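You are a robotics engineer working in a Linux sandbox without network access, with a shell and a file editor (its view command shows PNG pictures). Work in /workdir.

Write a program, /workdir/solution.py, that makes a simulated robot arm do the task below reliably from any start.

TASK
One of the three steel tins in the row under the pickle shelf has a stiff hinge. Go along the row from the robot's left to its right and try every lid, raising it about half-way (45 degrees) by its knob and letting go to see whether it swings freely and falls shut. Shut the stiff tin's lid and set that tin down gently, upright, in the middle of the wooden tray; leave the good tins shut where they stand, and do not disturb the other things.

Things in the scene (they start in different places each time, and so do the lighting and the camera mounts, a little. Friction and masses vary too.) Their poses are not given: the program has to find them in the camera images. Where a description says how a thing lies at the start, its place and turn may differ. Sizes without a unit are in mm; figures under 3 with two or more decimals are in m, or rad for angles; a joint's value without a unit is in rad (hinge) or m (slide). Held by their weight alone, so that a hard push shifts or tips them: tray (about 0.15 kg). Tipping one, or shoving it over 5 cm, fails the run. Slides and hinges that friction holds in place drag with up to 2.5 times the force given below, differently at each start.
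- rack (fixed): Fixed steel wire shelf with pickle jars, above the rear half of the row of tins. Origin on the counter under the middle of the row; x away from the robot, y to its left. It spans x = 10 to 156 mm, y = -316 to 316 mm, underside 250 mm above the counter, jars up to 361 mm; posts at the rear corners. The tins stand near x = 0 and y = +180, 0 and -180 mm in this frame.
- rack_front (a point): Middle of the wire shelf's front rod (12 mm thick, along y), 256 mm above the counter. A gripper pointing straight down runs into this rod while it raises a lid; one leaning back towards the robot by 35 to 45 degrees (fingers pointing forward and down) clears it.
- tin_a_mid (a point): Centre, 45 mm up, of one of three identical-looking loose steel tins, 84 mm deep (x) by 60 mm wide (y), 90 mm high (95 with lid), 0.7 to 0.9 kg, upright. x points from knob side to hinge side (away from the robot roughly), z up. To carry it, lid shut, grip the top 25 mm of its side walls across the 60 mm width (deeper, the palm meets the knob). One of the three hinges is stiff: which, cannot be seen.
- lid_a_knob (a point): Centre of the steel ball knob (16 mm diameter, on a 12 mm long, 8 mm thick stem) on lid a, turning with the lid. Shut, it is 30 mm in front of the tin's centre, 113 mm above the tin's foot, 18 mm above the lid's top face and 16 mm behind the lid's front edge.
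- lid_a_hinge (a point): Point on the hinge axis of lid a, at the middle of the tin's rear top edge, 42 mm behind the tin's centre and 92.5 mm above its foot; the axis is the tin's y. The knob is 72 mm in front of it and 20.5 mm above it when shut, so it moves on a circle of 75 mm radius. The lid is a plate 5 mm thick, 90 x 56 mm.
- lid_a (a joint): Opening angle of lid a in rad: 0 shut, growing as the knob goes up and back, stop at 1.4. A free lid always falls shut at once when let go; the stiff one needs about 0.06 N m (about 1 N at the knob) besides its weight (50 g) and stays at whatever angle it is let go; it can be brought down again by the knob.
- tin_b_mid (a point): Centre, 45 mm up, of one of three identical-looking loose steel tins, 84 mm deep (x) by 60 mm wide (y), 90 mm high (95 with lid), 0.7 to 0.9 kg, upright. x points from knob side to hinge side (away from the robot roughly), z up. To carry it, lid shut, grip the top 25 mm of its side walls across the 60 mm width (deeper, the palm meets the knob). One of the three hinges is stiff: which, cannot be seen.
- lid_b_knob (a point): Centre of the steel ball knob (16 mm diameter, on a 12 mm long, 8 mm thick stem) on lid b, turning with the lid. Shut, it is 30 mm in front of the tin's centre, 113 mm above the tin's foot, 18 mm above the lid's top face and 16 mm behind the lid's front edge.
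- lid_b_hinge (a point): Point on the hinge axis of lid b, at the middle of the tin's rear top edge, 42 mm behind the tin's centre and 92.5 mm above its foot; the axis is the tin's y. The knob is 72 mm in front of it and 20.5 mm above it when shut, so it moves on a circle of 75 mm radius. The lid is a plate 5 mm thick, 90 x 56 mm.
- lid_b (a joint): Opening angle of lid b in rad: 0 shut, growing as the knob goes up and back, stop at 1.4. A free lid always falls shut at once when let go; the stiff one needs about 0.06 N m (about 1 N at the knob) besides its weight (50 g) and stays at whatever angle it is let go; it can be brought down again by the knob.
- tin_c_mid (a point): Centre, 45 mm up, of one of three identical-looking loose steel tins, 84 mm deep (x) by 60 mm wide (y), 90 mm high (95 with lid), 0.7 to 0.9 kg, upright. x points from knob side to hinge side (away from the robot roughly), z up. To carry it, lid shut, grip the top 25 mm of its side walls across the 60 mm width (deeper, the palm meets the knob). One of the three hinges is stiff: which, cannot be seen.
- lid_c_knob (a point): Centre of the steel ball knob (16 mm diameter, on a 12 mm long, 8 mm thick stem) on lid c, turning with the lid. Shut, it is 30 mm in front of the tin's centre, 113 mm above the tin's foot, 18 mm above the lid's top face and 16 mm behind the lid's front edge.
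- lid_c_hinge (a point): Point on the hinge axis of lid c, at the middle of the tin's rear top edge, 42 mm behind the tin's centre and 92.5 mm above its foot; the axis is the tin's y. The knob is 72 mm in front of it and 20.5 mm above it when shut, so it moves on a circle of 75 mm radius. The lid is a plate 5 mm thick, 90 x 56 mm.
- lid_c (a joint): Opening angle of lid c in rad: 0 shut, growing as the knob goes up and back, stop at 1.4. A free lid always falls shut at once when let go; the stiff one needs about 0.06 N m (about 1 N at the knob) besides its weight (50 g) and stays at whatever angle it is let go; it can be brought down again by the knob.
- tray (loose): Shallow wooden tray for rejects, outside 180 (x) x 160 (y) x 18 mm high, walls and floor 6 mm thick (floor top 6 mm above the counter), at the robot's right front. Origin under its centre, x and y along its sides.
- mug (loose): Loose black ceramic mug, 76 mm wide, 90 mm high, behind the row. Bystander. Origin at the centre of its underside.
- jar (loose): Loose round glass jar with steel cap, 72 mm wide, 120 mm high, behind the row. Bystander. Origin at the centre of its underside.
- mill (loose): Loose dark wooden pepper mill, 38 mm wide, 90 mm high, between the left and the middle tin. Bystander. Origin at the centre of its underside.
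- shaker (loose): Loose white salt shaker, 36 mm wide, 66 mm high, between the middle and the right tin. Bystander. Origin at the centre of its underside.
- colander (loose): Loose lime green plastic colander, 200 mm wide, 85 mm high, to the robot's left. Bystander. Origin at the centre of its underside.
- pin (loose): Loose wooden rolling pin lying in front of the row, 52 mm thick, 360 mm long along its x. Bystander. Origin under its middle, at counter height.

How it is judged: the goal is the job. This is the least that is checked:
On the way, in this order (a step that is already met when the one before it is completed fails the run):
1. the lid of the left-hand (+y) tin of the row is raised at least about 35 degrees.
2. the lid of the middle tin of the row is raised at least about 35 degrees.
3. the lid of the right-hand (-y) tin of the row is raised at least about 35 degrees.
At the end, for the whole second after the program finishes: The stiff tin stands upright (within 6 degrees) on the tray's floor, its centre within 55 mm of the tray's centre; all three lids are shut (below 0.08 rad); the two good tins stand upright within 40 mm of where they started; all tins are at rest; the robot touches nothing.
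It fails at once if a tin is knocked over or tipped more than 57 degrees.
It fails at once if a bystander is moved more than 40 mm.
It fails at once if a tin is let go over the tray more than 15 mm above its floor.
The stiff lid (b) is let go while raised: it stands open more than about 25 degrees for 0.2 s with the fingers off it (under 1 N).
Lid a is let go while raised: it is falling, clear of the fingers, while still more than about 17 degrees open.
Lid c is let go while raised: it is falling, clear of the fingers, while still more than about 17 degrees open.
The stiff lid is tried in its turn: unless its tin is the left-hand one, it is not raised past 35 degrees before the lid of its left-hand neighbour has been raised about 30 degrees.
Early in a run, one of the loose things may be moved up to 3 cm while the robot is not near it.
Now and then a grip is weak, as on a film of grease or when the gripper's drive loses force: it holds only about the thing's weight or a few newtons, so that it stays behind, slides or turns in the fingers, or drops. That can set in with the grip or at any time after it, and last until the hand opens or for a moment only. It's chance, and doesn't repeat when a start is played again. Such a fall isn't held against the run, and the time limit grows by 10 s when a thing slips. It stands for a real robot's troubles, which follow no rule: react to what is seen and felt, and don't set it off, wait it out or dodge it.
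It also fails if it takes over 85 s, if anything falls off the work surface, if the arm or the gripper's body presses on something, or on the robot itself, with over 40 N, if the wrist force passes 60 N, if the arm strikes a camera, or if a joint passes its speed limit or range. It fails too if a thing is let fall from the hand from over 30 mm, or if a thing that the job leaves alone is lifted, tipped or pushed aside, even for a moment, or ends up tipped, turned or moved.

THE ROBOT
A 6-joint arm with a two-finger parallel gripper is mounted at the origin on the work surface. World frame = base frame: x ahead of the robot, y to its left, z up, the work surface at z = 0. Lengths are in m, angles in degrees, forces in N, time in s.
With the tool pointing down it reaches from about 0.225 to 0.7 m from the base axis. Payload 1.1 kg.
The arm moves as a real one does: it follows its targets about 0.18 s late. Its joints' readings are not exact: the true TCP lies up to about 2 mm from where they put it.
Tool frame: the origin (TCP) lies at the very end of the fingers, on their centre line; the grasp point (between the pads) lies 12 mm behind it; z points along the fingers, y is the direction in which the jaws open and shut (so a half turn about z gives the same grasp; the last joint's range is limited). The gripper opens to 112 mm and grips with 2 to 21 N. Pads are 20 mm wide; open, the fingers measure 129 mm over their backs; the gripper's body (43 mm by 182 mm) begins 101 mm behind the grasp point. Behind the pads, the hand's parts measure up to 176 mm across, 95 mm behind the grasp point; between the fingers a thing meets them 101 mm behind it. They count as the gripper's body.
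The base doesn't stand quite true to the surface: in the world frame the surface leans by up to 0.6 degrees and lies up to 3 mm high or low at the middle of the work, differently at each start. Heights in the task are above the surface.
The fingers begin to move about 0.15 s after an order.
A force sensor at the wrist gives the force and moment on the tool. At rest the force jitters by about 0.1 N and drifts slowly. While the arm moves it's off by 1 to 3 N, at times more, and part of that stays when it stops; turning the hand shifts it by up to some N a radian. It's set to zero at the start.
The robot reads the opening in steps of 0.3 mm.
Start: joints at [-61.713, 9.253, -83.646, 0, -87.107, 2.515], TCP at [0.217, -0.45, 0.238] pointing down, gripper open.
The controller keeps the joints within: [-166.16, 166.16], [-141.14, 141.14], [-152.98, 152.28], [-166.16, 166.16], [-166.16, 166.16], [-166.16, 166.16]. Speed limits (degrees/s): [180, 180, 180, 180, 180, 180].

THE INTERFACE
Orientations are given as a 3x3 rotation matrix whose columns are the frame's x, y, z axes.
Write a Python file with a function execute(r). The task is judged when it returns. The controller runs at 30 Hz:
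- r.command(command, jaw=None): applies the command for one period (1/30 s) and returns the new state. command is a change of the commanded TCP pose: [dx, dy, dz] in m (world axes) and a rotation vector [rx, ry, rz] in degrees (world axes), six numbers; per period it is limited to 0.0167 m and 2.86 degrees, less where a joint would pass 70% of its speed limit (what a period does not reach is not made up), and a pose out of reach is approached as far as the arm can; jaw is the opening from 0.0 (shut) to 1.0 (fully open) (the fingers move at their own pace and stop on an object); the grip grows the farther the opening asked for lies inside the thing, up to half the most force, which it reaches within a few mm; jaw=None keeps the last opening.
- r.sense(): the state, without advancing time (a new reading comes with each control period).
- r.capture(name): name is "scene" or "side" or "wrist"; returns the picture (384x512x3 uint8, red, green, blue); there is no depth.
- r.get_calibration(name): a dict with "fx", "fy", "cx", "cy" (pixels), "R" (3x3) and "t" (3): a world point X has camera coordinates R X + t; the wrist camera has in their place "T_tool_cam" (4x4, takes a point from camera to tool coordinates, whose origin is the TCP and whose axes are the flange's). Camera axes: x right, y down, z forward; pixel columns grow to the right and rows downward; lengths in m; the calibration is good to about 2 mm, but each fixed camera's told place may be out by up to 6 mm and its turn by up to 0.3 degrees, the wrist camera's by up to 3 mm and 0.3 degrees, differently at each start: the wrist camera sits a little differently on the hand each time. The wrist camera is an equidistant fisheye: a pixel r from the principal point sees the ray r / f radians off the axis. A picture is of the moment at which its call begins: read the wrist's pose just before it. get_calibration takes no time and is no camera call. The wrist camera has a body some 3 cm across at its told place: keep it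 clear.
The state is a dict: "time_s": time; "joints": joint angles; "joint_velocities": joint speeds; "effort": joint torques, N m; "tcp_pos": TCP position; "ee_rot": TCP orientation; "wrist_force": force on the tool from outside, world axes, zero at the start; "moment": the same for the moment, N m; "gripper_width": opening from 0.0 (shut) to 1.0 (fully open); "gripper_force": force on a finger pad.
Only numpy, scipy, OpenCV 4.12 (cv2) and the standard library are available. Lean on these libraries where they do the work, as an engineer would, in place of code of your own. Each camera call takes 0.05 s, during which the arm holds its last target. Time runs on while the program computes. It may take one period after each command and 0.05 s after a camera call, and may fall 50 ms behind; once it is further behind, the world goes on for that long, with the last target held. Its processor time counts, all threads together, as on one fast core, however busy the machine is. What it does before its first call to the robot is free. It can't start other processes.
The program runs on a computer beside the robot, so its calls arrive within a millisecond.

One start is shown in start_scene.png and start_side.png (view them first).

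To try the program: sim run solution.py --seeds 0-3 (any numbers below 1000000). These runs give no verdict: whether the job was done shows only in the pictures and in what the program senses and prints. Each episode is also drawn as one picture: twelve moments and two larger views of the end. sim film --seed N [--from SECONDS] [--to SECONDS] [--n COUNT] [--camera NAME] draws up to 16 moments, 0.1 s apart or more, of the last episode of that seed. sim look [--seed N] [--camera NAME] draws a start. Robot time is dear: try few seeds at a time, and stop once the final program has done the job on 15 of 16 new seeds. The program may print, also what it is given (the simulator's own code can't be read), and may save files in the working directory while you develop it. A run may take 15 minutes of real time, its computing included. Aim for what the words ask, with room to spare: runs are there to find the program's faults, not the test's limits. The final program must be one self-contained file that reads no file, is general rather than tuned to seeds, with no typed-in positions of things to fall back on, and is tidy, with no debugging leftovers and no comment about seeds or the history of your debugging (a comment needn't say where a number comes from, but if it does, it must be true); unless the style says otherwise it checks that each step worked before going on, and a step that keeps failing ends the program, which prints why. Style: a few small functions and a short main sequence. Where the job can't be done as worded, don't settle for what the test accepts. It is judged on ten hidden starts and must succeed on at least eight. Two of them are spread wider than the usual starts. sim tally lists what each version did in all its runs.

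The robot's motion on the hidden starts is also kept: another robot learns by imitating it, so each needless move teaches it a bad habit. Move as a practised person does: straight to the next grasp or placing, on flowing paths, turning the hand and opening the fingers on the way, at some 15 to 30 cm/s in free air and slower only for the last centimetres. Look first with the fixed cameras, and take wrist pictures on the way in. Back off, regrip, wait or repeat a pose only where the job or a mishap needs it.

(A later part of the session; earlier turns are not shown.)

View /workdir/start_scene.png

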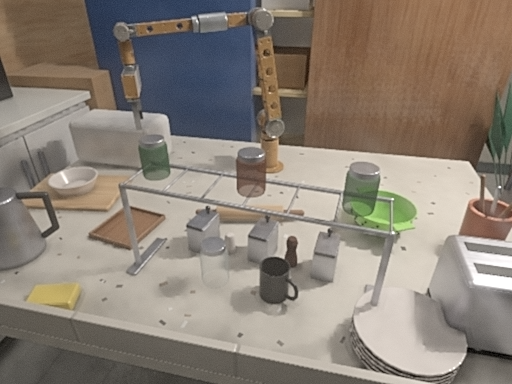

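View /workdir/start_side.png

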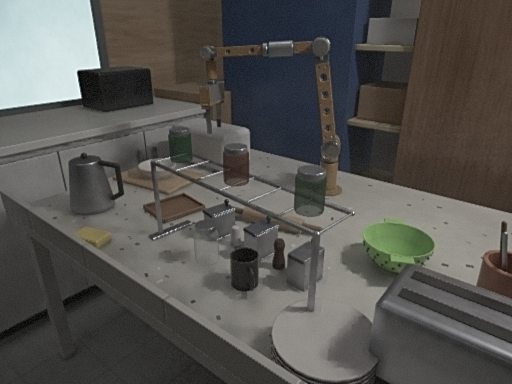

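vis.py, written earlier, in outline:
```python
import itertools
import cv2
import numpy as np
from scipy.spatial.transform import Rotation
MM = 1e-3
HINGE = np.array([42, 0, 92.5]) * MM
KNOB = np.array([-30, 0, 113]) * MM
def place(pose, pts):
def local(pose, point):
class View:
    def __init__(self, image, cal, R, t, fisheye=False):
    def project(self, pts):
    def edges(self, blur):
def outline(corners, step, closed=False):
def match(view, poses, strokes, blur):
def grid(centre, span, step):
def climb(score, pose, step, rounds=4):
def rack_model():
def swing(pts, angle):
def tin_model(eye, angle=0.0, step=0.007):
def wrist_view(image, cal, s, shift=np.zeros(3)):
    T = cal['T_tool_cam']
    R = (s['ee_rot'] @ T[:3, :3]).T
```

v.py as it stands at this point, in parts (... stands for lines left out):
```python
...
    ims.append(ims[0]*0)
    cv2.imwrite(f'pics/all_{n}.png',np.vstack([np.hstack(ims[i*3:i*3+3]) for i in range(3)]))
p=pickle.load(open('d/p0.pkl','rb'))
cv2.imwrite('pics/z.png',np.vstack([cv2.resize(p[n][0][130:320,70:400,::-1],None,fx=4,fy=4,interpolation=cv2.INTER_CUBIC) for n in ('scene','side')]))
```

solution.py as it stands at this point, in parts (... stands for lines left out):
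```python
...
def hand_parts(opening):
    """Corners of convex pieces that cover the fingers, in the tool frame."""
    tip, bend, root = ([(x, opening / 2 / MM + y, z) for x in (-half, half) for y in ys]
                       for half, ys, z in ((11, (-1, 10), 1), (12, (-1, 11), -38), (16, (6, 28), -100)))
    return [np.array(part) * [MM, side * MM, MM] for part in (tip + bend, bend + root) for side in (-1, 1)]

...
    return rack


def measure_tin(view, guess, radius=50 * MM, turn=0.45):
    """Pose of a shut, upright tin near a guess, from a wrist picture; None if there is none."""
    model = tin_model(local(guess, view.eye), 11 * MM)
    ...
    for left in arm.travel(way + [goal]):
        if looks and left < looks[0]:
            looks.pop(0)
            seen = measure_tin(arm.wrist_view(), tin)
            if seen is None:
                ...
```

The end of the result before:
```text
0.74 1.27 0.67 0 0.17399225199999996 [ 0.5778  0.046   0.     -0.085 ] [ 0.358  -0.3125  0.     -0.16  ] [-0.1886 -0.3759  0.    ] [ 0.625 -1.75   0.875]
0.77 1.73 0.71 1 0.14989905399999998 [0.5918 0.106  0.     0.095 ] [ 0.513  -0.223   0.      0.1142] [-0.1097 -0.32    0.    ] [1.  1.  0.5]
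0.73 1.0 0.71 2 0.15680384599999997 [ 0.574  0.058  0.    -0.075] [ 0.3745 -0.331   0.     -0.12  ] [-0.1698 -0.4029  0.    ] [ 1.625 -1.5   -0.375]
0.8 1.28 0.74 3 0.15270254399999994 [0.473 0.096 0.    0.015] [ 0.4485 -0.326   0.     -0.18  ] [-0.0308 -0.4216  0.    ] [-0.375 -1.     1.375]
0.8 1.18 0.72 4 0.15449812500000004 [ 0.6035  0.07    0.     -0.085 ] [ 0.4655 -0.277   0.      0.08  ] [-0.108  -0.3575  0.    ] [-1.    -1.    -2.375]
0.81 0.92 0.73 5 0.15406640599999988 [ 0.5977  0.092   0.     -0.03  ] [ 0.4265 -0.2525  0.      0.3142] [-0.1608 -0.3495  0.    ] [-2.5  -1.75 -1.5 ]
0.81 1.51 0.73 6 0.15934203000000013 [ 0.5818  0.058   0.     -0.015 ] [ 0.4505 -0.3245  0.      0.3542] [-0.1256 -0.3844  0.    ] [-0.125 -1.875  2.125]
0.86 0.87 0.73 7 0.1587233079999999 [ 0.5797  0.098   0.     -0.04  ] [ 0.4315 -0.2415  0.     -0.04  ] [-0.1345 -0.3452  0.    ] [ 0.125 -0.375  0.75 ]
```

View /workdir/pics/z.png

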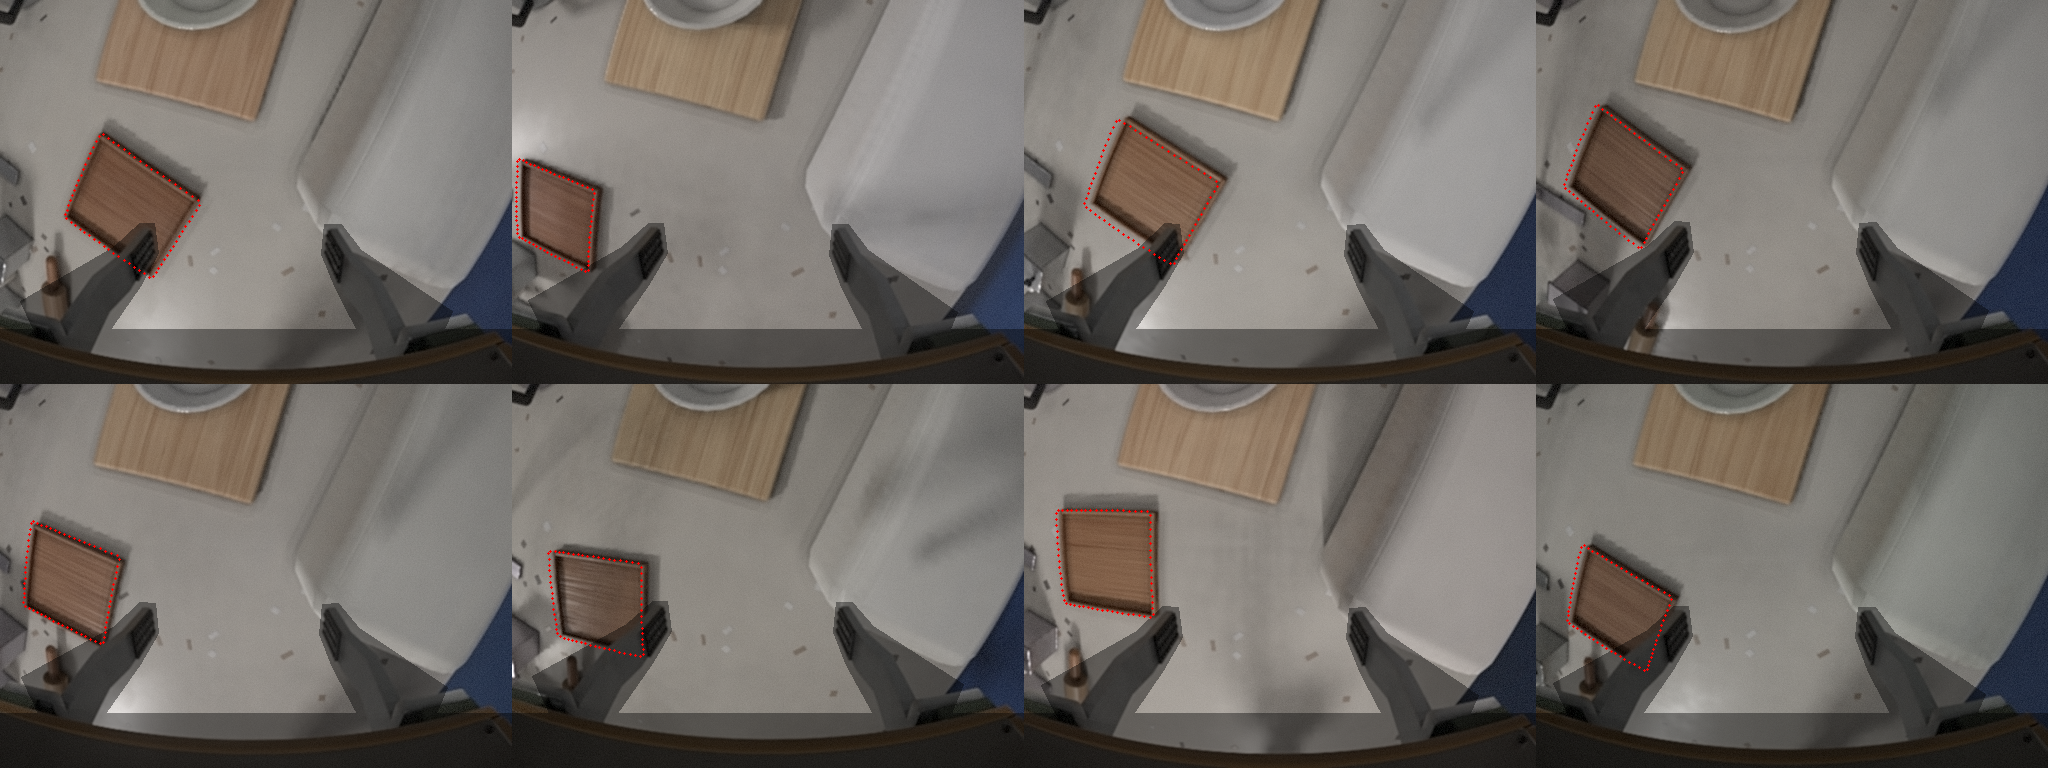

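```bash
cd /workdir; sed -i 's/(16, (6, 28), -100)/(14, (6, 21), -100)/' solution.py; cat solution.py rec.py > dev.py; sim run dev.py --seeds 0-1
cat > show.py <<'E'
import sys,pickle
from solution import *
from vis import draw
np.set_printoptions(precision=4,suppress=True,linewidth=220)
def mk(d):
    v=View(d['image'],d['cal'],d['R'].astype(float),d['t'].astype(float),d['fisheye']);v.clear=d['clear'].astype(np.float32);return v
def load(k): return pickle.load(open(f'f/{k}.pkl','rb'))
if __name__=='__main__':
  ev,log,mount=load(sys.argv[1]);ims=[]
  for n,t,dt,a,k,o in ev:
    print(n,round(t,2),round(dt,3),o if n!='lid_angle' else np.degrees(o))
    if n=='measure_tin':
        v=mk(a[0]);it=[] if o is None else [(o,tin_model(local(o,v.eye),.005))]
    elif n=='lid_angle':
        v=mk(a[0]);it=[(a[1],lid_model(local(a[1],v.eye),float(o),.005))]
    elif n=='find_tray' and len(a[0])==1:
        v=mk(a[0][0]);it=[] if o is None else [(o,outline(rectangle(-90,90,80,18),.01,True))]
    else: continue
    im=draw(v,it,2)
    im=cv2.resize(im[:,128:896],(400,400),interpolation=cv2.INTER_AREA) if n=='find_tray' else cv2.resize(im[230:730,220:720],(400,400),interpolation=cv2.INTER_AREA)
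    cv2.putText(im,f'{n} {t:.1f}',(5,15),0,.5,(0,255,255));ims.append(im)
  while len(ims)%5: ims.append(ims[0]*0)
  cv2.imwrite('pics/z.png',np.vstack([np.hstack(ims[i:i+5]) for i in range(0,len(ims),5)]))
  if len(sys.argv)>2:
    a,b,n=map(float,sys.argv[2:5])
    for c,j,s,p in [l for l in log if a<=l[2]['time_s']<=b][::int(n)]:
        print(f"{s['time_s']:.2f}",(p[:3]*1e3).round(1),((s['tcp_pos']-p[:3])*1e3).round(1),s['joints'].round(0),'F',s['wrist_force'].round(1),'w',round(s['gripper_width']*112,1),round(s['gripper_force'],1))
E
python3 show.py 0 0 40 4
```

View /workdir/pics/z.png

```text
seed 0: ran (26.34 s, 0.26 s of it while the program computed)
  peaks (forces smoothed over 0.04 s; joint_speed as a share of its limit): {'wrist_N': 8.64, 'joint_speed': 0.49}
  printed:
    left lid rests at 44 degrees
    middle lid rests at 0 degrees
    right lid rests at 0 degrees
    True
    [ 0.36875 -0.33675  0.      -0.2175 ] [ 0.365 -0.334  0.    -0.18 ]
    record 0
seed 1: ran (21.55 s, 0.23 s of it while the program computed)
  peaks (forces smoothed over 0.04 s; joint_speed as a share of its limit): {'wrist_N': 12.58, 'joint_speed': 0.45}
  printed:
    left lid rests at 2 degrees
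    middle lid rests at 0 degrees
    right lid rests at 44 degrees
    the lid is still open; taking the knob again
    the lid is still open; taking the knob again
    the lid is still open; taking the knob again
    the lid is still open; taking the knob again
    stopped: the stiff lid could not be shut
    record 1
seed 0 drawn, picture: /workdir/pics/film_12_0.png
seed 1 drawn, picture: /workdir/pics/film_12_1.png
2 run
find_rack 0.0 0.14 [ 0.5778  0.046   0.     -0.085 ]
find_tray 0.0 0.036 [ 0.358  -0.3125  0.     -0.16  ]
measure_tin 3.17 0.02 [ 0.6101  0.2376  0.004  -0.225 ]
measure_tin 3.73 0.013 [ 0.6092  0.2382  0.006  -0.2025]
lid_angle 5.74 0.012 44.0
lid_angle 6.19 0.011 44.0
lid_angle 7.81 0.012 4.0
lid_angle 7.96 0.016 0.0
measure_tin 8.78 0.031 [ 0.5902  0.0584 -0.001  -0.0275]
measure_tin 9.29 0.022 [ 0.5896  0.0595 -0.0005 -0.0175]
lid_angle 11.34 0.012 64.0
lid_angle 11.79 0.013 0.0
measure_tin 12.51 0.025 [ 0.5771 -0.1339 -0.002  -0.1775]
measure_tin 13.06 0.023 [ 0.5767 -0.132  -0.002  -0.1625]
lid_angle 15.04 0.011 44.0
lid_angle 15.49 0.02 0.0
measure_tin 16.91 0.033 [ 0.6079  0.2434 -0.0015 -0.26  ]
measure_tin 17.39 0.022 [ 0.607   0.241   0.0045 -0.225 ]
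find_tray 22.01 0.002 [ 0.365 -0.334  0.    -0.18 ]
measure_tin 24.93 0.016 [ 0.3688 -0.3367  0.     -0.2175]
0.38 [ 218.6 -448.1  235.5] [-0.  0. -0.] [-62.   9. -84.   0. -87.   3.] F [-0.1 -0.   0.1] w 112.0 0.0
0.51 [ 222.6 -441.4  235. ] [-4.  -6.7  1.4] [-62.   9. -84.   0. -87.   3.] F [-0.2 -0.1 -0.1] w 111.5 0.0
0.64 [ 232.8 -424.   233.6] [-11.8 -18.3   3.5] [-61.   8. -85.  -0. -86.   3.] F [-0.1  1.   0.2] w 97.5 0.0
0.78 [ 248.7 -396.9  231.5] [-16.4 -27.9   4.4] [-59.   6. -88.  -0. -85.   4.] F [-1.9 -0.1  1.2] w 79.7 0.0
0.91 [ 265.3 -368.2  229.2] [-18.1 -30.    4.4] [-55.   3. -92.  -0. -83.   5.] F [-0.3 -1.  -1.3] w 61.7 0.0
1.04 [ 281.8 -339.3  226.9] [-18.2 -30.1   3.9] [-51.  -1. -95.  -0. -81.   6.] F [0.4 0.8 0.6] w 43.9 0.0
1.18 [ 298.1 -310.3  224.5] [-17.1 -29.6   3.4] [-47.  -4. -99.  -1. -79.   8.] F [-0.  -0.9  0.1] w 34.8 0.0
1.31 [ 314.2 -281.2  222.2] [-15.9 -28.9   2.9] [ -42.   -7. -102.   -1.  -77.   10.] F [-2.4  0.5 -0.9] w 34.0 0.0
1.44 [ 330.  -251.9  219.7] [-15.9 -29.2   2.6] [ -37.  -10. -105.   -2.  -76.   13.] F [-0.1 -1.5 -0.4] w 34.0 0.0
1.57 [ 345.5 -222.6  217.3] [-16.  -29.7   2.4] [ -32.  -12. -108.   -3.  -74.   16.] F [-1.   0.5 -0.3] w 34.0 0.0
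1.71 [ 360.7 -193.   214.7] [-16.  -30.2   2.3] [ -27.  -14. -110.   -4.  -72.   19.] F [ 0.7  0.6 -0.4] w 34.0 0.0
1.84 [ 375.5 -163.2  212.1] [-15.9 -30.8   2.3] [ -21.  -16. -112.   -5.  -70.   22.] F [ 0.3 -0.  -0.5] w 34.0 0.0
1.98 [ 389.8 -133.2  209.5] [-15.5 -31.3   2.4] [ -16.  -17. -114.   -7.  -68.   25.] F [-0.3 -1.1 -0.1] w 34.0 0.0
2.11 [ 403.5 -103.   206.7] [-14.9 -31.7   2.5] [ -10.  -18. -115.   -9.  -66.   29.] F [-0.2  0.3  0.3] w 34.0 0.0
2.24 [416.3 -72.3 203.8] [-14.  -32.2   2.7] [  -4.  -18. -117.  -11.  -64.   32.] F [ 0.3 -0.9  0.1] w 34.0 0.0
2.38 [428.  -41.3 200.8] [-12.7 -32.7   2.9] [   1.  -18. -118.  -13.  -62.   36.] F [-1.4 -0.5 -0.1] w 34.0 0.0
2.51 [437.9  -9.6 197.4] [-10.9 -33.3   3.2] [   7.  -18. -119.  -15.  -59.   39.] F [-1.4 -1.1 -1.4] w 34.0 0.0
2.64 [445.7  22.6 193.8] [ -8.5 -33.9   3.8] [  12.  -18. -121.  -18.  -57.   42.] F [-0.3 -0.2 -0.5] w 34.0 0.0
2.77 [453.6  54.7 190. ] [ -8.  -34.    4.7] [  17.  -18. -122.  -20.  -54.   45.] F [ 0.9  0.8 -2.2] w 34.0 0.0
2.91 [462.1  86.7 186.1] [ -8.3 -33.8   5.4] [  21.  -18. -123.  -23.  -51.   48.] F [ 0.3 -0.8 -0.7] w 34.0 0.0
3.04 [471.7 118.4 181.9] [ -9.1 -33.5   5.5] [  26.  -17. -124.  -27.  -48.   51.] F [-0.7 -0.3  1.2] w 34.0 0.0
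3.17 [482.5 149.6 177.4] [-10.5 -33.    5.6] [  29.  -14. -124.  -30.  -45.   54.] F [-0.7 -0.4 -1. ] w 34.0 0.0
3.36 [501.1 184.7 173.6] [-17.9 -32.5   0.4] [  33.  -11. -123.  -35.  -43.   60.] F [-1.  -1.9 -1. ] w 34.0 0.0
3.49 [522.6 218.1 167.9] [-21.5 -37.    3.7] [  36.   -6. -120.  -39.  -43.   68.] F [-0.   0.8 -1.2] w 34.0 0.0
3.62 [543.3 241.6 157. ] [-22.6 -25.5  10.2] [  39.    0. -116.  -43.  -44.   75.] F [-2.1  0.8 -2.2] w 34.0 0.0
3.81 [560.7 244.2 139.7] [-13.5  -2.1  11.4] [  40.    7. -111.  -46.  -44.   81.] F [ 1.   0.2 -1. ] w 34.0 0.0
3.94 [572.4 244.  127.7] [-13.1   3.   11.6] [  40.   10. -110.  -47.  -43.   82.] F [-0.8  0.8 -1.2] w 34.0 0.0
4.08 [579.7 243.6 119.7] [-8.2  4.4  9.4] [  39.   12. -109.  -48.  -42.   83.] F [ 0.3 -0.5  0.4] w 34.0 0.0
4.21 [584.2 243.2 114.6] [-3.1  3.3  6.4] [  38.   14. -108.  -49.  -41.   83.] F [ 0.5 -0.2  0.1] w 34.0 0.0
4.34 [585.5 243.1 113.1] [1.5 0.8 2.5] [  37.   15. -108.  -49.  -40.   83.] F [-0.6 -0.3 -1. ] w 34.0 0.0
4.47 [585.5 243.1 113.1] [ 3.8 -2.   0.3] [  37.   15. -108.  -50.  -40.   83.] F [-0.2  0.1 -0.8] w 27.7 0.0
4.61 [585.5 243.1 113.1] [ 3.6 -0.7  0.3] [  37.   15. -108.  -50.  -40.   83.] F [-0.9 -0.4  0.4] w 15.0 10.5
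4.74 [585.5 243.1 113.1] [ 3.5 -0.6  0.3] [  37.   15. -108.  -50.  -40.   83.] F [ 0.4 -1.2 -0.4] w 15.0 10.5
4.88 [588.1 242.6 120.3] [-0.1  0.9 -6.9] [  37.   15. -108.  -49.  -40.   83.] F [ 0.8 -0.8 -1.2] w 15.0 10.5
5.01 [593.2 241.5 131.1] [ -8.1   1.5 -16.2] [  37.   14. -108.  -48.  -40.   82.] F [ 0.  -0.8 -3.4] w 15.0 10.5
5.14 [600.1 240.1 140.8] [-10.8   2.8 -15.3] [  37.   14. -107.  -47.  -41.   80.] F [-2.7 -1.2 -5.2] w 15.0 10.5
5.28 [608.3 238.4 149.3] [-10.4   3.9 -10.6] [  37.   14. -105.  -46.  -42.   78.] F [-0.7 -1.3 -3.6] w 15.0 10.5
5.41 [616.  236.8 155.2] [-8.1  2.6 -4.1] [  36.   14. -103.  -45.  -42.   76.] F [-0.7  0.8 -5.5] w 15.0 10.5
5.54 [620.9 235.8 158.3] [-4.9  0.8 -0.4] [  35.   14. -102.  -44.  -43.   74.] F [-0.4  0.2 -4. ] w 15.0 10.5
5.67 [621.5 235.7 158.6] [-0.9  0.   1.5] [  35.   15. -101.  -43.  -43.   73.] F [-0.3 -0.  -4.1] w 15.0 10.5
5.86 [621.5 235.7 158.6] [2.2 1.1 4.4] [  35.   15. -100.  -43.  -43.   73.] F [-0.1 -0.6  0.3] w 19.6 0.0
5.99 [621.5 235.7 158.6] [3.1 2.2 5.9] [  35.   15. -100.  -43.  -43.   73.] F [-0.1  0.1 -0.2] w 32.5 0.0
6.12 [621.5 235.7 158.6] [2.4 3.1 4.8] [  35.   15. -100.  -43.  -43.   73.] F [-0.3  0.2 -0.1] w 34.0 0.0
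6.31 [620.8 235.8 158.3] [ 0.9  0.2 -0.1] [  35.   15. -101.  -43.  -43.   73.] F [-0.9 -0.4 -0.4] w 34.0 0.0
6.44 [619.3 236.2 157.4] [ 0.3 -1.8 -2.7] [  35.   15. -101.  -43.  -43.   73.] F [-0.7 -0.  -0.7] w 34.0 0.0
6.58 [619.3 236.2 157.4] [-0.6 -2.8 -4.3] [  35.   15. -101.  -43.  -43.   73.] F [-0.6 -0.2 -0.3] w 27.7 0.0
6.71 [619.3 236.2 157.4] [-0.1 -0.5 -4.2] [  35.   15. -101.  -43.  -42.   73.] F [ 1.   1.  -1.6] w 15.0 10.5
6.84 [619.3 236.2 157.4] [-1.6 -2.2 -4.3] [  35.   15. -101.  -43.  -43.   73.] F [ 0.2  0.1 -2.8] w 15.0 10.5
6.97 [613.  237.4 153.1] [ 3.7 -3.9  0.1] [  35.   15. -101.  -43.  -43.   74.] F [ 0.4  0.2 -3.7] w 15.0 10.5
7.11 [604.1 239.3 145.3] [ 9.3 -5.9  7.9] [  35.   14. -102.  -44.  -43.   75.] F [ 0.6 -0.9 -1.4] w 15.0 10.5
7.24 [596.5 240.8 136.2] [11.4 -2.2 16.4] [  36.   14. -103.  -45.  -42.   77.] F [ 0.2 -0.7  2.3] w 15.0 10.5
7.38 [590.5 242.1 125.9] [ 9.9  1.3 19.9] [  37.   14. -105.  -46.  -41.   79.] F [-1.9 -0.8  5.8] w 15.0 10.5
7.51 [587.1 242.8 117.9] [ 4.4  4.9 16.1] [  37.   14. -106.  -48.  -41.   81.] F [-2.4 -0.6  3.8] w 15.0 10.5
7.64 [585.5 243.1 113.1] [0.7 6.3 7.4] [  38.   14. -108.  -48.  -40.   82.] F [-2.4  0.3  2.5] w 15.0 10.5
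7.78 [585.5 243.1 113.1] [-1.6  4.6 -1.3] [  38.   15. -108.  -49.  -39.   83.] F [-1.   1.7  2. ] w 15.0 10.5
7.96 [585.5 243.1 113.1] [-2.8 -1.9 -5.9] [  37.   15. -108.  -49.  -40.   83.] F [-2.   0.7  1.3] w 23.4 1.0
8.14 [582.6 243.6 116.7] [ 0.8 -6.4 -9.9] [  37.   15. -109.  -49.  -40.   83.] F [-0.8 -0.3  0.7] w 33.8 0.4
8.28 [571.4 242.8 129.6] [ 10.6  -6.  -17.7] [  37.   14. -109.  -49.  -40.   83.] F [ 1.2 -0.1 -1.3] w 34.0 0.3
8.41 [553.1 230.3 148.1] [ 17.6   7.3 -20.3] [  38.   12. -109.  -48.  -42.   82.] F [ 0.  -0.1 -0. ] w 34.0 0.0
8.54 [538.1 203.1 159.6] [ 16.9  27.5 -12.7] [  38.    7. -112.  -46.  -42.   79.] F [-0.4  0.9 -0.4] w 34.0 0.0
8.68 [528.6 171.5 163.6] [11.6 34.1 -5. ] [  37.    2. -115.  -45.  -42.   75.] F [-0.1 -0.6 -0.9] w 34.0 0.0
8.86 [522.2 138.8 163.7] [ 4.8 24.2  0.4] [  32.   -4. -120.  -42.  -39.   69.] F [-2.  -0.4 -2. ] w 34.0 0.0
8.99 [522.1 110.4 161.9] [ 0.8 27.7  2. ] [  29.   -6. -122.  -40.  -37.   64.] F [-0.8 -1.4  1.2] w 34.0 0.0
9.12 [522.7  81.5 158. ] [-1.5 30.8  3.6] [  25.   -9. -125.  -35.  -33.   55.] F [-0.  -0.6  0.8] w 34.0 0.0
9.26 [529.8  60.7 146.7] [-7.7 23.9 10.2] [  20.  -10. -126.  -30.  -30.   45.] F [-0.4 -0.5  0.3] w 34.0 0.0
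9.44 [544.8  60.8 130. ] [-11.4   1.1  14.2] [  15.   -9. -127.  -26.  -26.   38.] F [-0.7 -0.   1.3] w 34.0 0.0
9.57 [555.1  60.6 118.4] [-13.6  -2.5  11.3] [  14.   -6. -127.  -26.  -23.   36.] F [ 0.2 -0.4 -0.8] w 34.0 0.0
9.71 [561.3  60.2 111.3] [-10.5  -2.7   7.1] [  13.   -4. -126.  -26.  -21.   36.] F [-0.8 -0.4 -1. ] w 34.0 0.0
9.84 [565.1  59.9 106.9] [-5.4 -1.1  5.4] [  13.   -2. -125.  -27.  -19.   36.] F [-0.3  0.2  0.2] w 34.0 0.0
9.97 [565.4  59.9 106.6] [-0.2  0.2  2.3] [  13.   -1. -125.  -28.  -19.   37.] F [-1.1  0.1 -0.4] w 34.0 0.0
10.11 [565.4  59.9 106.6] [1.8 1.  1.2] [  13.   -1. -125.  -28.  -18.   37.] F [-0.3 -0.1 -0.2] w 23.6 0.0
10.24 [565.4  59.9 106.6] [2.2 0.6 0.9] [  13.   -0. -125.  -28.  -18.   38.] F [-1.8 -0.2  0.9] w 15.0 10.5
10.38 [565.6  59.9 107.3] [2.  0.6 0.2] [  13.   -0. -125.  -28.  -18.   38.] F [-1.7 -0.5  0.8] w 15.0 10.5
10.51 [569.1  59.9 116.6] [-1.7  0.6 -8.6] [  13.   -0. -124.  -28.  -19.   37.] F [ 0.6 -0.4 -0.9] w 15.0 10.5
10.64 [574.9  59.8 127.1] [ -5.4   0.5 -13.1] [  13.   -1. -123.  -26.  -20.   35.] F [ 0.6 -1.5 -1.3] w 15.0 10.5
10.78 [582.2  59.6 136.6] [ -8.    0.4 -12.5] [  13.   -1. -122.  -24.  -22.   33.] F [-1.6 -2.  -0.6] w 15.0 10.5
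10.91 [590.9  59.5 144.7] [-8.9  0.8 -8.2] [  12.   -1. -120.  -22.  -23.   31.] F [ 1.4 -1.5 -1.9] w 15.0 10.5
11.04 [598.   59.4 149.6] [-7.6  0.8 -3.9] [  12.   -0. -118.  -21.  -24.   29.] F [ 0.9 -1.1 -1.8] w 15.0 10.5
11.18 [602.1  59.3 152.1] [-5.   0.3 -1.5] [  12.    0. -117.  -20.  -25.   28.] F [-1.3 -0.6 -1.6] w 15.0 10.5
11.31 [602.1  59.3 152.1] [-0.9  0.   0.9] [  12.    1. -116.  -20.  -25.   28.] F [-1.2 -1.4 -0.3] w 15.0 10.5
11.49 [602.1  59.3 152.1] [1.  1.  1.8] [  12.    1. -116.  -19.  -25.   28.] F [-0.5  0.1 -0.9] w 23.4 0.0
11.62 [602.1  59.3 152.1] [0.6 3.  0.9] [  12.    1. -116.  -19.  -25.   27.] F [-0.6 -0.4  0.1] w 33.3 0.0
11.76 [602.1  59.3 152.1] [0.7 1.7 0.6] [  12.    1. -116.  -19.  -25.   27.] F [-0.3 -0.4 -0.1] w 34.0 0.0
11.94 [600.5  59.  153.8] [ 2.4 -0.  -1.2] [  12.    1. -116.  -19.  -25.   28.] F [ 0.2 -0.1 -0.3] w 34.0 0.0
12.07 [591.1  50.9 159.8] [ 8.6  5.6 -6.3] [  12.    1. -116.  -19.  -26.   27.] F [ 0.3  0.5 -0.7] w 34.0 0.0
12.21 [576.   29.7 163.8] [14.3 17.5 -5.7] [  11.   -1. -117.  -18.  -26.   25.] F [ 0.  -0.6  0.4] w 34.0 0.0
12.34 [559.    1.  165.3] [17.2 26.2 -2.8] [   8.   -4. -119.  -15.  -26.   20.] F [-0.1  1.2  0.2] w 34.0 0.0
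12.47 [543.1 -28.3 165.3] [17.3 29.3 -0.6] [   5.   -7. -121.  -10.  -27.   14.] F [-1.7  1.   0.6] w 34.0 0.0
12.66 [531.  -57.5 163.8] [ 9.7 20.4  1.2] [  -0.  -10. -123.   -4.  -27.    6.] F [-0.7 -2.3  0.1] w 34.0 0.0
12.79 [521.8 -86.8 160.8] [ 9.7 29.2  3.2] [  -3.  -11. -124.   -2.  -27.    3.] F [-1.7  0.5 -0.2] w 34.0 0.0
12.93 [ 514.3 -114.9  155. ] [ 7.6 29.8  5.5] [  -7.  -12. -125.    0.  -27.   -1.] F [-0.2 -1.2 -0.6] w 34.0 0.0
13.06 [ 523.2 -127.2  138.9] [-6.5 14.7 16.2] [ -11.  -11. -125.    3.  -26.   -4.] F [-0.7  0.2  1. ] w 34.0 0.0
13.24 [ 536.7 -127.3  123.6] [-13.6   0.8  12.1] [ -12.   -8. -125.    4.  -23.   -5.] F [-0.6  0.3 -0.7] w 34.0 0.0
13.38 [ 545.2 -127.5  113.8] [-13.1  -0.9   9. ] [ -12.   -6. -124.    5.  -21.   -6.] F [-0.3  0.7 -0.8] w 34.0 0.0
13.51 [ 550.4 -127.9  107.9] [-9.3 -1.8  5.7] [ -12.   -3. -124.    5.  -20.   -6.] F [-0.6  0.6 -0.6] w 34.0 0.0
13.64 [ 552.8 -128.1  105.1] [-4.  -1.1  3.4] [ -12.   -2. -123.    5.  -19.   -7.] F [-0.7 -0.1 -0.8] w 34.0 0.0
13.78 [ 552.8 -128.1  105.1] [0.2 0.3 1.1] [ -12.   -1. -123.    5.  -18.   -7.] F [-0.3 -0.3  0.1] w 31.0 0.0
13.91 [ 552.8 -128.1  105.1] [1.6 0.5 0.6] [ -12.   -1. -123.    5.  -18.   -7.] F [-1.  -0.6  0.9] w 15.7 1.8
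14.04 [ 552.8 -128.1  105.1] [1.9 1.  0.6] [ -12.   -1. -123.    5.  -18.   -7.] F [-2.1  0.3  1.2] w 15.0 10.5
14.18 [ 555.3 -128.5  112.3] [-0.7  1.4 -6.5] [ -12.   -1. -123.    5.  -18.   -6.] F [-0.6  0.2 -0.7] w 15.0 10.5
14.31 [ 560.6 -129.3  123.1] [ -4.7   1.9 -13.1] [ -12.   -1. -122.    5.  -19.   -6.] F [-1.4  0.5 -0.4] w 15.0 10.5
14.44 [ 567.4 -130.5  132.8] [ -7.    2.1 -12.9] [ -12.   -1. -121.    4.  -21.   -6.] F [-1.7  0.6 -1.7] w 15.0 10.5
14.57 [ 575.8 -131.8  141.3] [-7.5  1.8 -8.6] [ -12.   -1. -119.    4.  -22.   -5.] F [ 0.5 -0.8 -1.7] w 15.0 10.5
14.71 [ 583.5 -133.1  147.2] [-7.4  1.5 -4.4] [ -12.   -1. -117.    4.  -23.   -5.] F [ 0.4 -0.4 -2. ] w 15.0 10.5
14.84 [ 588.5 -133.9  150.3] [-5.8  0.9 -2.3] [ -12.    0. -116.    3.  -24.   -5.] F [-0.5  0.1 -2.2] w 15.0 10.5
14.97 [ 589.  -134.   150.6] [-1.7 -0.   0.2] [ -11.    1. -115.    3.  -25.   -5.] F [-0.7  0.2 -1.1] w 15.0 10.5
15.16 [ 589.  -134.   150.6] [ 0.7 -0.5  1.7] [ -11.    1. -114.    3.  -25.   -5.] F [-0.8  0.1 -0.2] w 19.6 0.0
15.29 [ 589.  -134.   150.6] [0.9 0.1 1.2] [ -11.    1. -114.    3.  -25.   -5.] F [-0.5  0.1 -0.4] w 32.5 0.0
15.43 [ 589.  -134.   150.6] [1.1 1.3 0.7] [ -11.    1. -114.    3.  -25.   -5.] F [-0.1 -0.1 -0.1] w 34.0 0.0
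15.61 [ 588.5 -133.8  151.2] [1.4 0.5 0.1] [ -11.    1. -114.    3.  -25.   -5.] F [-0.2 -0.2 -0.3] w 34.0 0.0
15.74 [ 583.8 -125.7  156.1] [ 4.3 -8.1 -4.9] [ -11.    1. -114.    3.  -25.   -4.] F [ 0.9 -0.  -0.1] w 36.8 0.0
15.88 [ 578.1 -103.5  160.4] [  4.6 -24.4  -6. ] [ -10.   -1. -115.    1.  -25.   -1.] F [ 0.3 -0.3 -0.6] w 52.8 0.0
16.01 [572.6 -71.4 163.3] [  5.1 -34.9  -4.7] [  -7.   -2. -117.   -4.  -26.    5.] F [-1.2 -0.4  1.1] w 70.1 0.0
16.14 [568.1 -38.4 165. ] [  5.  -37.1  -3.1] [  -3.   -4. -119.  -10.  -26.   15.] F [ 0.6 -0.  -0.6] w 73.9 0.0
16.27 [564.1  -5.3 166. ] [  4.8 -36.7  -1.9] [   2.   -5. -120.  -18.  -27.   25.] F [ 0.2 -1.3 -0.8] w 73.9 0.0
16.41 [560.4  27.8 166.5] [  4.5 -34.8  -1. ] [   7.   -6. -121.  -24.  -28.   35.] F [-1.7 -1.4  0.9] w 73.9 0.0
16.54 [556.9  61.  166.8] [  4.1 -32.   -0. ] [  13.   -6. -121.  -30.  -30.   45.] F [-1.3  1.1 -0.8] w 73.9 0.0
16.68 [553.7  94.1 166.8] [  2.9 -32.2   0.5] [  18.   -5. -121.  -36.  -32.   53.] F [-1.   1.3  0.9] w 73.9 0.0
16.81 [550.7 127.3 166.5] [  1.2 -33.3  -1.2] [  23.   -4. -121.  -40.  -34.   61.] F [0.2 0.3 0.9] w 73.9 0.0
16.99 [548.1 160.6 165.8] [  0.6 -21.8  -0.4] [  29.   -2. -119.  -44.  -38.   69.] F [-0.2  0.5 -0.2] w 73.9 0.0
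17.12 [545.6 195.3 162. ] [  1.7 -32.7   2.6] [  32.   -0. -118.  -45.  -40.   73.] F [-0.9  0.6  2.2] w 73.9 0.0
17.26 [544.6 229.6 157.1] [  1.9 -36.8   4.7] [  36.    3. -115.  -47.  -43.   78.] F [-0.7 -0.7  0.1] w 73.9 0.0
17.39 [553.4 253.  142.3] [ -7.1 -25.   14.6] [  40.    6. -112.  -48.  -45.   83.] F [-0.5  0.  -0.3] w 73.9 0.0
17.57 [572.5 248.6 121. ] [-15.3   4.2  17.8] [  41.   11. -109.  -50.  -45.   87.] F [-1.1  1.5 -1.2] w 73.9 0.0
17.71 [588.3 244.9 103.7] [-17.5   8.3  18.7] [  40.   14. -109.  -51.  -43.   88.] F [-2.1  0.1 -0.3] w 73.9 0.0
17.84 [600.5 242.2  89.8] [-15.5   6.3  15.7] [  39.   16. -108.  -52.  -41.   88.] F [0.3 0.4 0. ] w 73.9 0.0
17.98 [608.4 240.5  80.6] [-10.6   2.8  11. ] [  37.   18. -107.  -54.  -39.   89.] F [-0.9  0.9  0.3] w 73.9 0.0
18.11 [613.3 239.5  75. ] [-4.9 -1.1  7.2] [  36.   20. -107.  -55.  -38.   90.] F [-0.  -0.2 -0.5] w 73.9 0.0
18.24 [615.3 239.1  72.7] [-1.4 -0.3  3.4] [  35.   21. -107.  -55.  -37.   90.] F [-1.  -0.9 -0.9] w 73.9 0.0
18.38 [615.3 239.1  72.7] [0.7 1.1 0.6] [  35.   21. -106.  -56.  -36.   90.] F [-0.   0.   0.3] w 71.1 0.0
18.51 [615.3 239.1  72.7] [ 0.8 -0.4  0.2] [  35.   21. -106.  -56.  -36.   90.] F [ 0.  -0.7  0.2] w 60.2 10.5
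18.64 [615.3 239.1  73.4] [ 0.9 -0.2 -0.6] [  35.   21. -106.  -56.  -36.   90.] F [-1.  -1.1  0.7] w 60.2 10.5
18.77 [614.9 239.1  84.3] [  0.8   0.2 -11.5] [  35.   21. -106.  -55.  -36.   89.] F [ 1.4 -0.3 -1.1] w 60.2 10.5
18.91 [611.2 239.4 107. ] [ -1.3  -1.  -31.7] [  35.   20. -107.  -53.  -37.   88.] F [-0.2  0.2 -9.5] w 60.2 10.5
19.04 [597.6 240.6 129.4] [  6.5  -3.9 -35.1] [  36.   18. -106.  -51.  -39.   85.] F [-0.9 -0.3 -7.8] w 60.2 10.5
19.18 [573.6 241.6 140.6] [ 21.6  -3.1 -19.4] [  37.   15. -106.  -49.  -41.   83.] F [-0.3 -0.1 -5.9] w 60.2 10.5
19.31 [547.3 241.2 144.4] [28.8  1.7 -4.9] [  39.   12. -108.  -49.  -43.   84.] F [-1.2 -0.3 -6.4] w 60.2 10.5
19.44 [520.8 238.5 144.7] [28.9  5.9  0.9] [  41.    9. -111.  -48.  -45.   85.] F [-0.5  0.8 -7.5] w 60.2 10.5
19.57 [499.6 223.6 144.7] [23.7 18.7  2.3] [  43.    5. -114.  -49.  -45.   86.] F [-0.5  0.3 -7.1] w 60.2 10.5
19.71 [494.4 197.7 144.7] [ 9.5 28.6  2.6] [  43.    2. -118.  -49.  -45.   87.] F [-1.6  0.3 -7.4] w 60.2 10.5
19.84 [492.1 171.1 144.7] [ 2.9 28.4  1.9] [  41.   -2. -122.  -49.  -45.   85.] F [-1.9 -1.5 -8.9] w 60.2 10.5
19.98 [489.9 144.6 144.7] [ 1.7 28.4  1.9] [  39.   -4. -124.  -48.  -43.   83.] F [-0.3 -0.9 -7.3] w 60.2 10.5
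20.11 [487.6 118.  144.7] [ 1.3 27.7  1.2] [  35.   -7. -127.  -48.  -41.   80.] F [ 0.8 -1.5 -7.5] w 60.2 10.5
20.24 [485.3  91.4 144.7] [ 1.4 27.3  0.5] [  32.  -10. -129.  -47.  -39.   76.] F [-1.3 -0.4 -7.5] w 60.2 10.5
20.38 [483.1  64.8 144.7] [ 1.6 27.   0. ] [  28.  -12. -131.  -45.  -37.   72.] F [ 0.6 -0.1 -7.3] w 60.2 10.5
20.51 [480.8  38.3 144.7] [ 1.7 27.  -0.4] [  24.  -14. -132.  -43.  -35.   66.] F [-1.4 -0.5 -7.6] w 60.2 10.5
20.64 [478.5  11.7 144.7] [ 1.7 27.1 -0.7] [  19.  -16. -134.  -40.  -33.   60.] F [ 0.1 -0.8 -7.9] w 60.2 10.5
20.77 [476.2 -14.9 144.7] [ 1.7 27.3 -1. ] [  15.  -18. -135.  -36.  -31.   54.] F [-1.4 -1.  -7.1] w 60.2 10.5
20.91 [473.5 -41.4 144.7] [ 2.  27.5 -1.3] [  10.  -19. -135.  -31.  -29.   45.] F [-0.2 -0.7 -8.4] w 60.2 10.5
21.04 [470.3 -67.9 144.8] [ 2.4 27.8 -1.5] [   5.  -20. -135.  -25.  -28.   36.] F [-1.4 -0.1 -7.3] w 60.2 10.5
21.18 [466.4 -94.2 144.9] [ 1.6 28.2 -3.8] [  -0.  -20. -135.  -18.  -27.   26.] F [ 0.4 -0.9 -6.9] w 60.2 10.5
21.31 [ 461.7 -120.5  145.1] [ 0.2 28.8 -7. ] [  -6.  -20. -135.  -10.  -26.   15.] F [-1.1  0.3 -8.5] w 60.2 10.5
21.44 [ 456.1 -146.6  145.3] [ 3.  29.3 -4. ] [ -11.  -20. -134.   -2.  -26.    3.] F [-1.3 -0.1 -6.6] w 60.2 10.5
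21.57 [ 449.3 -172.3  145.6] [ 6.5 29.1 -1. ] [ -17.  -20. -133.    7.  -27.   -9.] F [-1.   1.6 -7.4] w 60.2 10.5
21.71 [ 441.  -197.7  146.1] [ 9.1 28.7 -0.2] [ -22.  -19. -131.   14.  -28.  -20.] F [-0.7 -0.4 -7.8] w 60.2 10.5
21.84 [ 430.6 -222.2  146.6] [11.9 27.6  0.3] [ -28.  -18. -130.   21.  -30.  -30.] F [ 1.7  0.7 -6.3] w 60.2 10.5
21.98 [ 417.5 -245.4  147.4] [14.5 24.6  0.4] [ -34.  -17. -129.   26.  -32.  -39.] F [-0.7 -0.3 -6.7] w 60.2 10.5
22.16 [ 403.1 -271.3  148.1] [11.7 19.3  0.9] [ -41.  -16. -127.   32.  -35.  -49.] F [-1.5  0.3 -8.1] w 60.2 10.5
22.29 [ 389.6 -300.   147.3] [15.9 29.5  1.5] [ -45.  -14. -126.   36.  -38.  -55.] F [-0.5  1.6 -7.3] w 60.2 10.5
22.43 [ 375.8 -326.2  142.3] [16.9 27.9  6.1] [ -50.  -12. -124.   39.  -40.  -62.] F [-0.3  0.5 -6.8] w 60.2 10.5
22.56 [ 372.8 -334.4  122.2] [ 6.4  9.6 19.9] [ -55.  -10. -123.   41.  -42.  -68.] F [-3.4 -2.1 -5.7] w 60.2 10.5
22.69 [ 373.1 -335.5  106.1] [ 1.8  1.  21. ] [ -57.   -7. -123.   44.  -41.  -72.] F [-0.8 -0.  -6.6] w 60.2 10.5
22.82 [ 373.2 -335.8   96.2] [ 0.8 -3.4 17.3] [ -58.   -6. -123.   46.  -40.  -75.] F [ 0.1  0.5 -7.7] w 60.2 10.5
22.96 [ 373.3 -335.9   90.3] [ 0.6 -3.4 11.9] [ -58.   -4. -124.   48.  -39.  -78.] F [-1.2  0.5 -8.3] w 60.2 10.5
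23.09 [ 373.3 -335.9   86.7] [ 1.3 -4.1  8.9] [ -58.   -4. -124.   49.  -38.  -79.] F [-0.7 -0.1 -7.3] w 60.2 10.5
23.23 [ 373.3 -335.9   84. ] [ 1.4 -3.7  6.7] [ -58.   -3. -125.   50.  -38.  -80.] F [-0.9  0.4 -7.2] w 60.2 10.5
23.36 [ 373.3 -335.9   81.3] [ 1.2 -2.8  5.2] [ -58.   -3. -125.   50.  -37.  -80.] F [-0.2  0.3 -7.3] w 60.2 10.5
23.49 [ 373.3 -335.9   78.7] [ 1.2 -1.4  4. ] [ -58.   -2. -125.   50.  -37.  -81.] F [-0.4  0.8 -7.3] w 60.2 10.5
23.62 [ 373.3 -335.9   76. ] [1.5 0.1 3.3] [ -58.   -2. -125.   51.  -37.  -81.] F [ 0.5  0.4 -7.1] w 60.2 10.5
23.76 [ 373.3 -335.9   73.3] [0.9 0.2 2.8] [ -58.   -2. -125.   51.  -36.  -82.] F [-0.4  0.4 -7. ] w 60.2 10.5
23.89 [ 373.3 -335.9   70.7] [ 1.2 -1.2  4.7] [ -58.   -2. -125.   51.  -36.  -82.] F [-0.5  0.7 -2.5] w 60.2 10.5
24.02 [ 373.3 -335.9   69.3] [ 1.9 -2.7  6. ] [ -58.   -1. -125.   52.  -36.  -83.] F [-1.2  2.   2.9] w 60.2 10.5
24.16 [ 373.3 -335.9   69.3] [ 0.  -3.4  2.9] [ -58.   -1. -125.   52.  -36.  -83.] F [-0.5  0.3  0.1] w 66.5 0.0
24.29 [ 371.8 -335.6   71.1] [-1.1 -2.9 -2.3] [ -58.   -1. -126.   52.  -36.  -83.] F [ 0.1 -0.3 -0.4] w 81.5 0.0
24.43 [ 362.9 -333.5   81.7] [  6.   -0.2 -13.2] [ -58.   -1. -126.   51.  -36.  -83.] F [-0.2 -0.5 -0.1] w 83.8 0.0
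24.56 [ 347.1 -329.9  100.5] [ 14.3  -0.2 -21. ] [ -59.   -4. -126.   50.  -38.  -81.] F [-0.   0.1  0.9] w 84.0 0.0
24.69 [ 333.  -326.7  117.2] [ 15.6  -1.3 -19.9] [ -61.   -7. -127.   48.  -41.  -80.] F [-1.   0.7 -0.4] w 84.0 0.0
24.82 [ 322.4 -324.3  129.8] [ 13.1  -1.7 -15.5] [ -62.  -10. -127.   46.  -44.  -78.] F [-0.8  0.3 -1.5] w 84.0 0.0
```

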